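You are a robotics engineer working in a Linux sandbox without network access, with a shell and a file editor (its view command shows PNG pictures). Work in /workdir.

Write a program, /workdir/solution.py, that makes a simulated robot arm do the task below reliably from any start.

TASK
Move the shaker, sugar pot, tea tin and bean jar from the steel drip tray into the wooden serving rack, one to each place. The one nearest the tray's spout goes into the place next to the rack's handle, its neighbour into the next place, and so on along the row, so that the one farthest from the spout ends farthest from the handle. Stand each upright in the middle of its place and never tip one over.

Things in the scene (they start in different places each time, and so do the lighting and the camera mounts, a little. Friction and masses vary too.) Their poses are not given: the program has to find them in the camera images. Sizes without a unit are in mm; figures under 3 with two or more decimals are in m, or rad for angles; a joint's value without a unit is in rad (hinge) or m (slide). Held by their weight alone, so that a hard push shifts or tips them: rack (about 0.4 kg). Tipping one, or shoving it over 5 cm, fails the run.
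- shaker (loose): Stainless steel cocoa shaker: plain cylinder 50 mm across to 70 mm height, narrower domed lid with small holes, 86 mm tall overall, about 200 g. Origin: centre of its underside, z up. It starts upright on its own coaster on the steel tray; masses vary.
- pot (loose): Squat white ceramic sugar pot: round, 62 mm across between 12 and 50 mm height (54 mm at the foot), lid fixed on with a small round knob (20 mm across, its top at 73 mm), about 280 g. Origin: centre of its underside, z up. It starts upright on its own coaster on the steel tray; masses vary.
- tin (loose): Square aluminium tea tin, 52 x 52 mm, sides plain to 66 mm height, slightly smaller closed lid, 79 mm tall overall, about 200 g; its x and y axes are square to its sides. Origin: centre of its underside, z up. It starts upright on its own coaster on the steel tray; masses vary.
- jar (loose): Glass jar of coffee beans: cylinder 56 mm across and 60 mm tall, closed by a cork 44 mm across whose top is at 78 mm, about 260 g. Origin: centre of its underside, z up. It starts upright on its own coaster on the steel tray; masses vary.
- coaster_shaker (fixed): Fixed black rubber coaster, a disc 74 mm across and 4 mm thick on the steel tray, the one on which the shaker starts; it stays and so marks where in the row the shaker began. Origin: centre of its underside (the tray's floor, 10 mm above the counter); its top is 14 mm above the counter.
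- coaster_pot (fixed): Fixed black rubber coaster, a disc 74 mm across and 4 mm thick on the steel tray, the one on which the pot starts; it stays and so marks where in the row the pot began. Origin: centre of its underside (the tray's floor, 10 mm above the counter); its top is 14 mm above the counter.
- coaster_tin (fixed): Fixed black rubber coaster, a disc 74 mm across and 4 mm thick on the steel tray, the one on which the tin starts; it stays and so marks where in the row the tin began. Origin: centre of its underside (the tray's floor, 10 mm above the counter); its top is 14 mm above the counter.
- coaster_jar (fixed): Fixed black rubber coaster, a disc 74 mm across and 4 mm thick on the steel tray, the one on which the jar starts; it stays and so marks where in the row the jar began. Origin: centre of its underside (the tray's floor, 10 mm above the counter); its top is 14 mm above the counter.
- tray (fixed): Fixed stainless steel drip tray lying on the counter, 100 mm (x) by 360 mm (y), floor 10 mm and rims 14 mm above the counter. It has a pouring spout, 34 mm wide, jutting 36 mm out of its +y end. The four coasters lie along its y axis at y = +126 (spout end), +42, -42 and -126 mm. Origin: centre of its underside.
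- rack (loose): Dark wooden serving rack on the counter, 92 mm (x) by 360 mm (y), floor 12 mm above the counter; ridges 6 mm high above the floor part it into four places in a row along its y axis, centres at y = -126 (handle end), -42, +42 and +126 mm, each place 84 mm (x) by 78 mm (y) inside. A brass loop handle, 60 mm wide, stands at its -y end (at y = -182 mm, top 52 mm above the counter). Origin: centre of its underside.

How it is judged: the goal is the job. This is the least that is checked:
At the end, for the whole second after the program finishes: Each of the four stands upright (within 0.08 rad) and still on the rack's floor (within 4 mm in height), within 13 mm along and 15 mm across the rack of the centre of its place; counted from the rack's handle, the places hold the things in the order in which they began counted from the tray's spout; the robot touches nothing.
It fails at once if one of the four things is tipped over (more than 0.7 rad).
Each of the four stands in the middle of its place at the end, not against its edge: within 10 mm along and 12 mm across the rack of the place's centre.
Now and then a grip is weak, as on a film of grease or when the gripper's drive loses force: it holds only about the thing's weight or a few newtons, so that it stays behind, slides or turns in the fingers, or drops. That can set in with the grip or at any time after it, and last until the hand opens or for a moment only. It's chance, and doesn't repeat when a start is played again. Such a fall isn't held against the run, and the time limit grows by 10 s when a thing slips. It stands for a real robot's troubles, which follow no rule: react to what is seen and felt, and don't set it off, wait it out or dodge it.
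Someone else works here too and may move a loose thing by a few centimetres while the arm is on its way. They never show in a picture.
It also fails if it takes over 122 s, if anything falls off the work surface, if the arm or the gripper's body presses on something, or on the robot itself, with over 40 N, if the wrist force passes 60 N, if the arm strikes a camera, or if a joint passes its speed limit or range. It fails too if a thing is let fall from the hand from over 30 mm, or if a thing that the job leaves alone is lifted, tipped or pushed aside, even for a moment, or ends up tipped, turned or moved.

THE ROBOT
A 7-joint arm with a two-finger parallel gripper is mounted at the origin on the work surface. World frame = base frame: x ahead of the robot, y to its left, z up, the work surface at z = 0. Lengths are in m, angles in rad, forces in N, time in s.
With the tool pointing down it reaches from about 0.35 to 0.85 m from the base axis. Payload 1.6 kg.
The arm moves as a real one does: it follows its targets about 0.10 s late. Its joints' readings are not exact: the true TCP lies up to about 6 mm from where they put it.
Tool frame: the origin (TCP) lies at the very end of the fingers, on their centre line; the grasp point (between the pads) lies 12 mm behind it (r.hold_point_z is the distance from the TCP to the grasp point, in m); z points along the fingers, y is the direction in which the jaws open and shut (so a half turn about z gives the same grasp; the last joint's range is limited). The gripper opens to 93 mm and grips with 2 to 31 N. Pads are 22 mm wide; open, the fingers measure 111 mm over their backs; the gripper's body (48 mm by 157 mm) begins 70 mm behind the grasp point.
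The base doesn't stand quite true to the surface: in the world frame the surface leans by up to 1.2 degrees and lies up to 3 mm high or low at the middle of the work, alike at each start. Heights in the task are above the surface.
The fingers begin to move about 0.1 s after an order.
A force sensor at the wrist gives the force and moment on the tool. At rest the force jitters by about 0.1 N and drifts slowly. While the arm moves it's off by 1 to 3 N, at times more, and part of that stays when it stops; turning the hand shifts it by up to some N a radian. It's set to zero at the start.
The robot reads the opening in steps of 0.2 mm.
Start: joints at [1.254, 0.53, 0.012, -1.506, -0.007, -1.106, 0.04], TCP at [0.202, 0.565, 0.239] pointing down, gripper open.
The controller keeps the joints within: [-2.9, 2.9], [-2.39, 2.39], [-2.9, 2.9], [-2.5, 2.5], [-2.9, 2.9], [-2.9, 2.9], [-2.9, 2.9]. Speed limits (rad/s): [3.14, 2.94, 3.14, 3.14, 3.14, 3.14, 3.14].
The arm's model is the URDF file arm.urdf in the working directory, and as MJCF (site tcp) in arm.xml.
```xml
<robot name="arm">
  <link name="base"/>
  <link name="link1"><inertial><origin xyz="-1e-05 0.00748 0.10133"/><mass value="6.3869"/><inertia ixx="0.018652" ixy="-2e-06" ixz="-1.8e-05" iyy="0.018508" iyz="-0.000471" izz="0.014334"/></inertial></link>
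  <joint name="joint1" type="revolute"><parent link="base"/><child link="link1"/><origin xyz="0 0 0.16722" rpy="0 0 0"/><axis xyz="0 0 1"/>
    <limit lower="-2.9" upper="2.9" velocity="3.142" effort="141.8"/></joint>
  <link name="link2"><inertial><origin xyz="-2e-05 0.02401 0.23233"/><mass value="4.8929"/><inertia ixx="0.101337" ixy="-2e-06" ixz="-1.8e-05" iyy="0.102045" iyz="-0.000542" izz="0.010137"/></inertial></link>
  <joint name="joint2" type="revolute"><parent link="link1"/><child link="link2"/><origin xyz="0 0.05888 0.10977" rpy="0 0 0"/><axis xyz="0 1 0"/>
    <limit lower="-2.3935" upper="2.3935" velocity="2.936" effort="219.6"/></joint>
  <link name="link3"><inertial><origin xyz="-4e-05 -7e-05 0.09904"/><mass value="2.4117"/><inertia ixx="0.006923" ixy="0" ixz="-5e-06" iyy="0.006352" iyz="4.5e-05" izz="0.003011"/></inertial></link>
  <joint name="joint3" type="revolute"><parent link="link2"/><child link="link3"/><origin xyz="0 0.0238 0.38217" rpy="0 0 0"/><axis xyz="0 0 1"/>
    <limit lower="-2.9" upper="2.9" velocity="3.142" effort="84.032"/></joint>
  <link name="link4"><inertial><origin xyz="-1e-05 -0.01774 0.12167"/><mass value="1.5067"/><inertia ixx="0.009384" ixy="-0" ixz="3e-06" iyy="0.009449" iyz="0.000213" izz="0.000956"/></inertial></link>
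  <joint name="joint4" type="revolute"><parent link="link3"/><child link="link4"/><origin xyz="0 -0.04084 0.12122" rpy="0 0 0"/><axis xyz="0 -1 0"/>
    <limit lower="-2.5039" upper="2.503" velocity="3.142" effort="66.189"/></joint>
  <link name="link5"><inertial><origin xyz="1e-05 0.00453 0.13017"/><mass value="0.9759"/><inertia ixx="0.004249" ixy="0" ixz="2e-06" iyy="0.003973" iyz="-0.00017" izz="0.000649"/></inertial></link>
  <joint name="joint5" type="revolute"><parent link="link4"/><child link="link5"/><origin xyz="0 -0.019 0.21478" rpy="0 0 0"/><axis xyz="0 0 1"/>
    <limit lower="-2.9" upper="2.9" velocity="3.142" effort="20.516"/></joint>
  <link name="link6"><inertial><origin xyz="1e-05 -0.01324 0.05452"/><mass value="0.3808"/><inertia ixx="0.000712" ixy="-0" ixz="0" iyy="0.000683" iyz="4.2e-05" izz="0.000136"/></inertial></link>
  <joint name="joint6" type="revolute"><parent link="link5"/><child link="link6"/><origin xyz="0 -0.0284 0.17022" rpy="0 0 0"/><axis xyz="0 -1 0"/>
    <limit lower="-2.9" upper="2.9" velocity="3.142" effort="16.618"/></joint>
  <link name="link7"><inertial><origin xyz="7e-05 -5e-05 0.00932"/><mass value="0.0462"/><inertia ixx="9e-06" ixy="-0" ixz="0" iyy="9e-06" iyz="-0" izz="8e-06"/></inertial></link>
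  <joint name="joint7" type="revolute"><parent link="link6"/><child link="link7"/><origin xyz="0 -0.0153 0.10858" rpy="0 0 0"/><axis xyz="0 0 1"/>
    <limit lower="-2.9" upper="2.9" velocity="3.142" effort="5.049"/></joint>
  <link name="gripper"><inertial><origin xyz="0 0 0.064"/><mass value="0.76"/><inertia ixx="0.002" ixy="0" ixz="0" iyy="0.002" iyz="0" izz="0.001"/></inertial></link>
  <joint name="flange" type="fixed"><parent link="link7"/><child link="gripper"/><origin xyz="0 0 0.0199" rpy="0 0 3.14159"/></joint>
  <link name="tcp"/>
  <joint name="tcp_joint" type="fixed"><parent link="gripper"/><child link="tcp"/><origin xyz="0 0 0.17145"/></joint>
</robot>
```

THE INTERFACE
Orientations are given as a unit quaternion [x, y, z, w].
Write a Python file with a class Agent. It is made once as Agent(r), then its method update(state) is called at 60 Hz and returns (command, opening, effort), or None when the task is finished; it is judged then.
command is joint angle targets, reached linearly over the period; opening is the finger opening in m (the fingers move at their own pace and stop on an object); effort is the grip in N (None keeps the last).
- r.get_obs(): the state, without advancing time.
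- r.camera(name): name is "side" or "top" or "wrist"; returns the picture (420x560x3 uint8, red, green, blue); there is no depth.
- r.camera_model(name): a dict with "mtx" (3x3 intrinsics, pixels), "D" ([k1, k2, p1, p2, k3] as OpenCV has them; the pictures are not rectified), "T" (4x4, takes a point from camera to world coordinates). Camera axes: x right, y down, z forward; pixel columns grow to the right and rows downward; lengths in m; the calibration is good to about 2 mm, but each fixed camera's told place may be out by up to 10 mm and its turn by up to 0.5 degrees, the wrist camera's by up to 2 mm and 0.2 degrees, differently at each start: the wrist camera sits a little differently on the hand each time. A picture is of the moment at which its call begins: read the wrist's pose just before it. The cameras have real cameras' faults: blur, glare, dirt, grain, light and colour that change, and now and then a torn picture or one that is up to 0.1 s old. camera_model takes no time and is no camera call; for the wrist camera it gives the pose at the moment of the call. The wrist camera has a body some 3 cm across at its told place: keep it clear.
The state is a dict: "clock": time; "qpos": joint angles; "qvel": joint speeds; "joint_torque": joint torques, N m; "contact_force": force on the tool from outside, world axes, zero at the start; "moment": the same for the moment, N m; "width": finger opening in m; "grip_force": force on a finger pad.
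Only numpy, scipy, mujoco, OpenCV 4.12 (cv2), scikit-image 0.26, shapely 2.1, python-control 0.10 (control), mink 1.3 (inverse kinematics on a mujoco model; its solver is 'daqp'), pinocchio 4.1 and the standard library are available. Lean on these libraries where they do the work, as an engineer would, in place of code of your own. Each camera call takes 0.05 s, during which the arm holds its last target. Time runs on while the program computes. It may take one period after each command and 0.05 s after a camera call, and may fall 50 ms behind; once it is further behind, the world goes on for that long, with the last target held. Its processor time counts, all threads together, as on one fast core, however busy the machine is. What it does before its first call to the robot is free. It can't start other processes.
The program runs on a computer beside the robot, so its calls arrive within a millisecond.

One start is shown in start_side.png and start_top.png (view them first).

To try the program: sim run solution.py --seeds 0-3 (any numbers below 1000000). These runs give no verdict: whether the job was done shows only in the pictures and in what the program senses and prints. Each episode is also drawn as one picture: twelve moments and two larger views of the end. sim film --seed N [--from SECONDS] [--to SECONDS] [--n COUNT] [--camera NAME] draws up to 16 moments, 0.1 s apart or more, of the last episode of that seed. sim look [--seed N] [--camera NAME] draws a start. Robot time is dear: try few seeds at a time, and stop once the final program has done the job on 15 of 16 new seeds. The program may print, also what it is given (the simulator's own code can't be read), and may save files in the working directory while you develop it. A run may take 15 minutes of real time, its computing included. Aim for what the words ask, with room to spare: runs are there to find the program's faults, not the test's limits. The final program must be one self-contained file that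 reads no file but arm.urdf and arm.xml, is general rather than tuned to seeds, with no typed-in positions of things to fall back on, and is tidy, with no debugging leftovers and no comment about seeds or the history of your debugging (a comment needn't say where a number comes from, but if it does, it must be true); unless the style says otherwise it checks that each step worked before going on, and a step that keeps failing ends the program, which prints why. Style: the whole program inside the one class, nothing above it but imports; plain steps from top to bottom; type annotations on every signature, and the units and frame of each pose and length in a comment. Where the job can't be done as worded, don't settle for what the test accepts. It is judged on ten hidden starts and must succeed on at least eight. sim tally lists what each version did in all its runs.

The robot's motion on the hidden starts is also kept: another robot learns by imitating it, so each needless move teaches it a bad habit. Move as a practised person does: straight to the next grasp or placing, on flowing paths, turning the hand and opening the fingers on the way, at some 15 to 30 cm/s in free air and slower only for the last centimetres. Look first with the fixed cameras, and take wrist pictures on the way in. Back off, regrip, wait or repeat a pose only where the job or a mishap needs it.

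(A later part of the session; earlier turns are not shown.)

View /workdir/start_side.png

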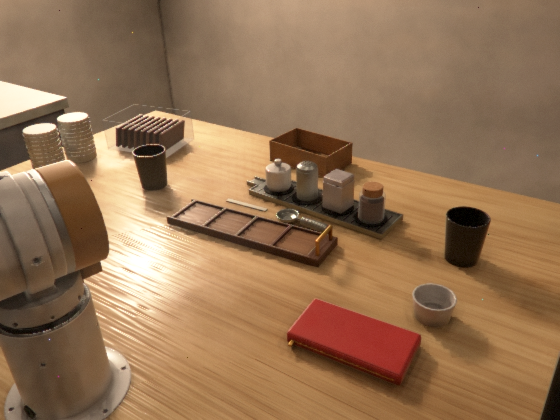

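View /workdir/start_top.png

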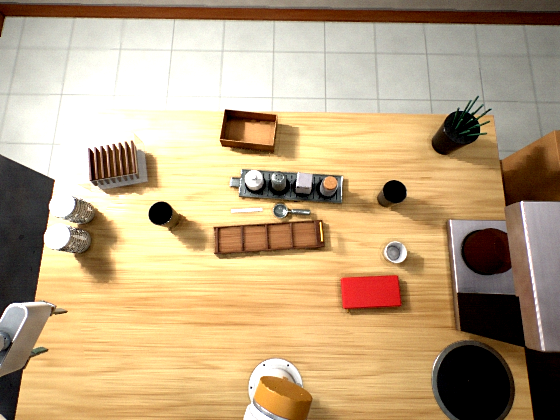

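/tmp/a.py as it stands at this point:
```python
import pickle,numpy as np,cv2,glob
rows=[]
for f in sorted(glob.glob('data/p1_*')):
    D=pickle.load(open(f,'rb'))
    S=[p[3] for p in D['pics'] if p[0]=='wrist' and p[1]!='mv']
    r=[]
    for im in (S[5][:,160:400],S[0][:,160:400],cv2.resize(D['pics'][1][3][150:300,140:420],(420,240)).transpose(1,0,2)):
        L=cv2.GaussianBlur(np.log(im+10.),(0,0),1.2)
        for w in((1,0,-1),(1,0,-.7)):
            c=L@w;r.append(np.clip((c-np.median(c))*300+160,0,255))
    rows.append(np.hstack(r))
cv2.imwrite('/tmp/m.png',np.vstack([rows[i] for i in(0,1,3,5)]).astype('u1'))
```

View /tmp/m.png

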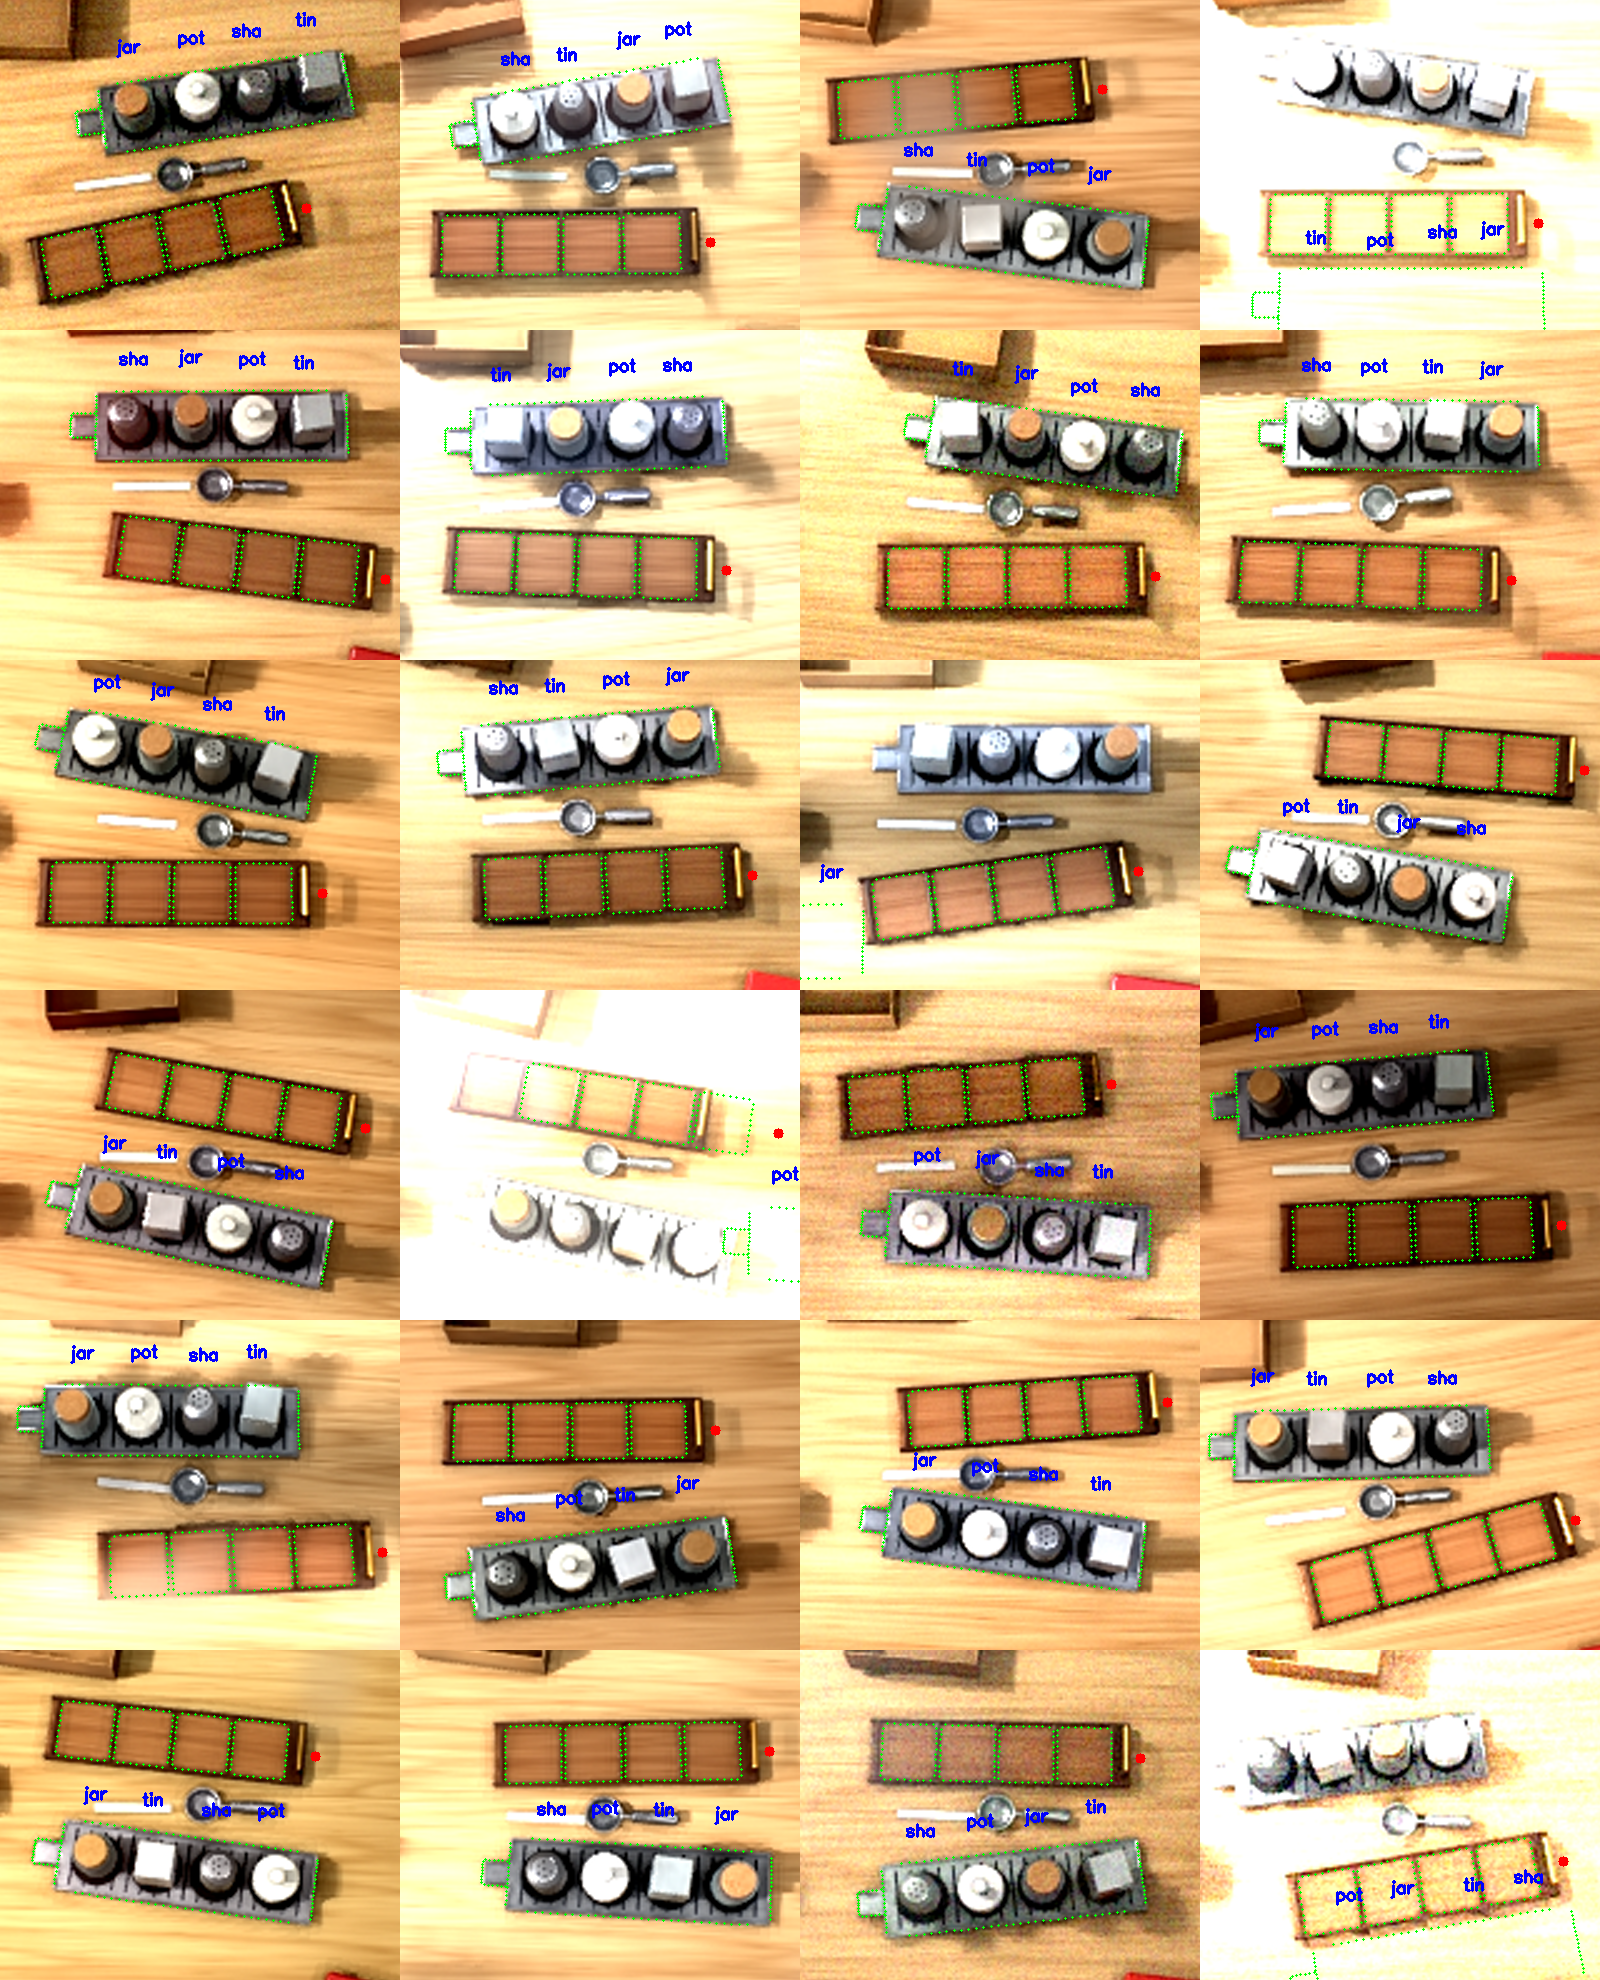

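```bash
cd /workdir; cat > /tmp/a.py <<'E'
import pickle,numpy as np,cv2,glob
fs=sorted(glob.glob('data/p0_*'))
T=[pickle.load(open(f,'rb'))['side'][1][0][130:320,130:430] for f in fs]
T=[cv2.resize(t,None,fx=1.5,fy=1.5,interpolation=cv2.INTER_CUBIC) for t in T]
cv2.imwrite('/tmp/m.png',np.vstack([np.hstack(T[i:i+4]) for i in range(0,24,4)])[...,::-1])
E
python /tmp/a.py
```

View /tmp/m.png

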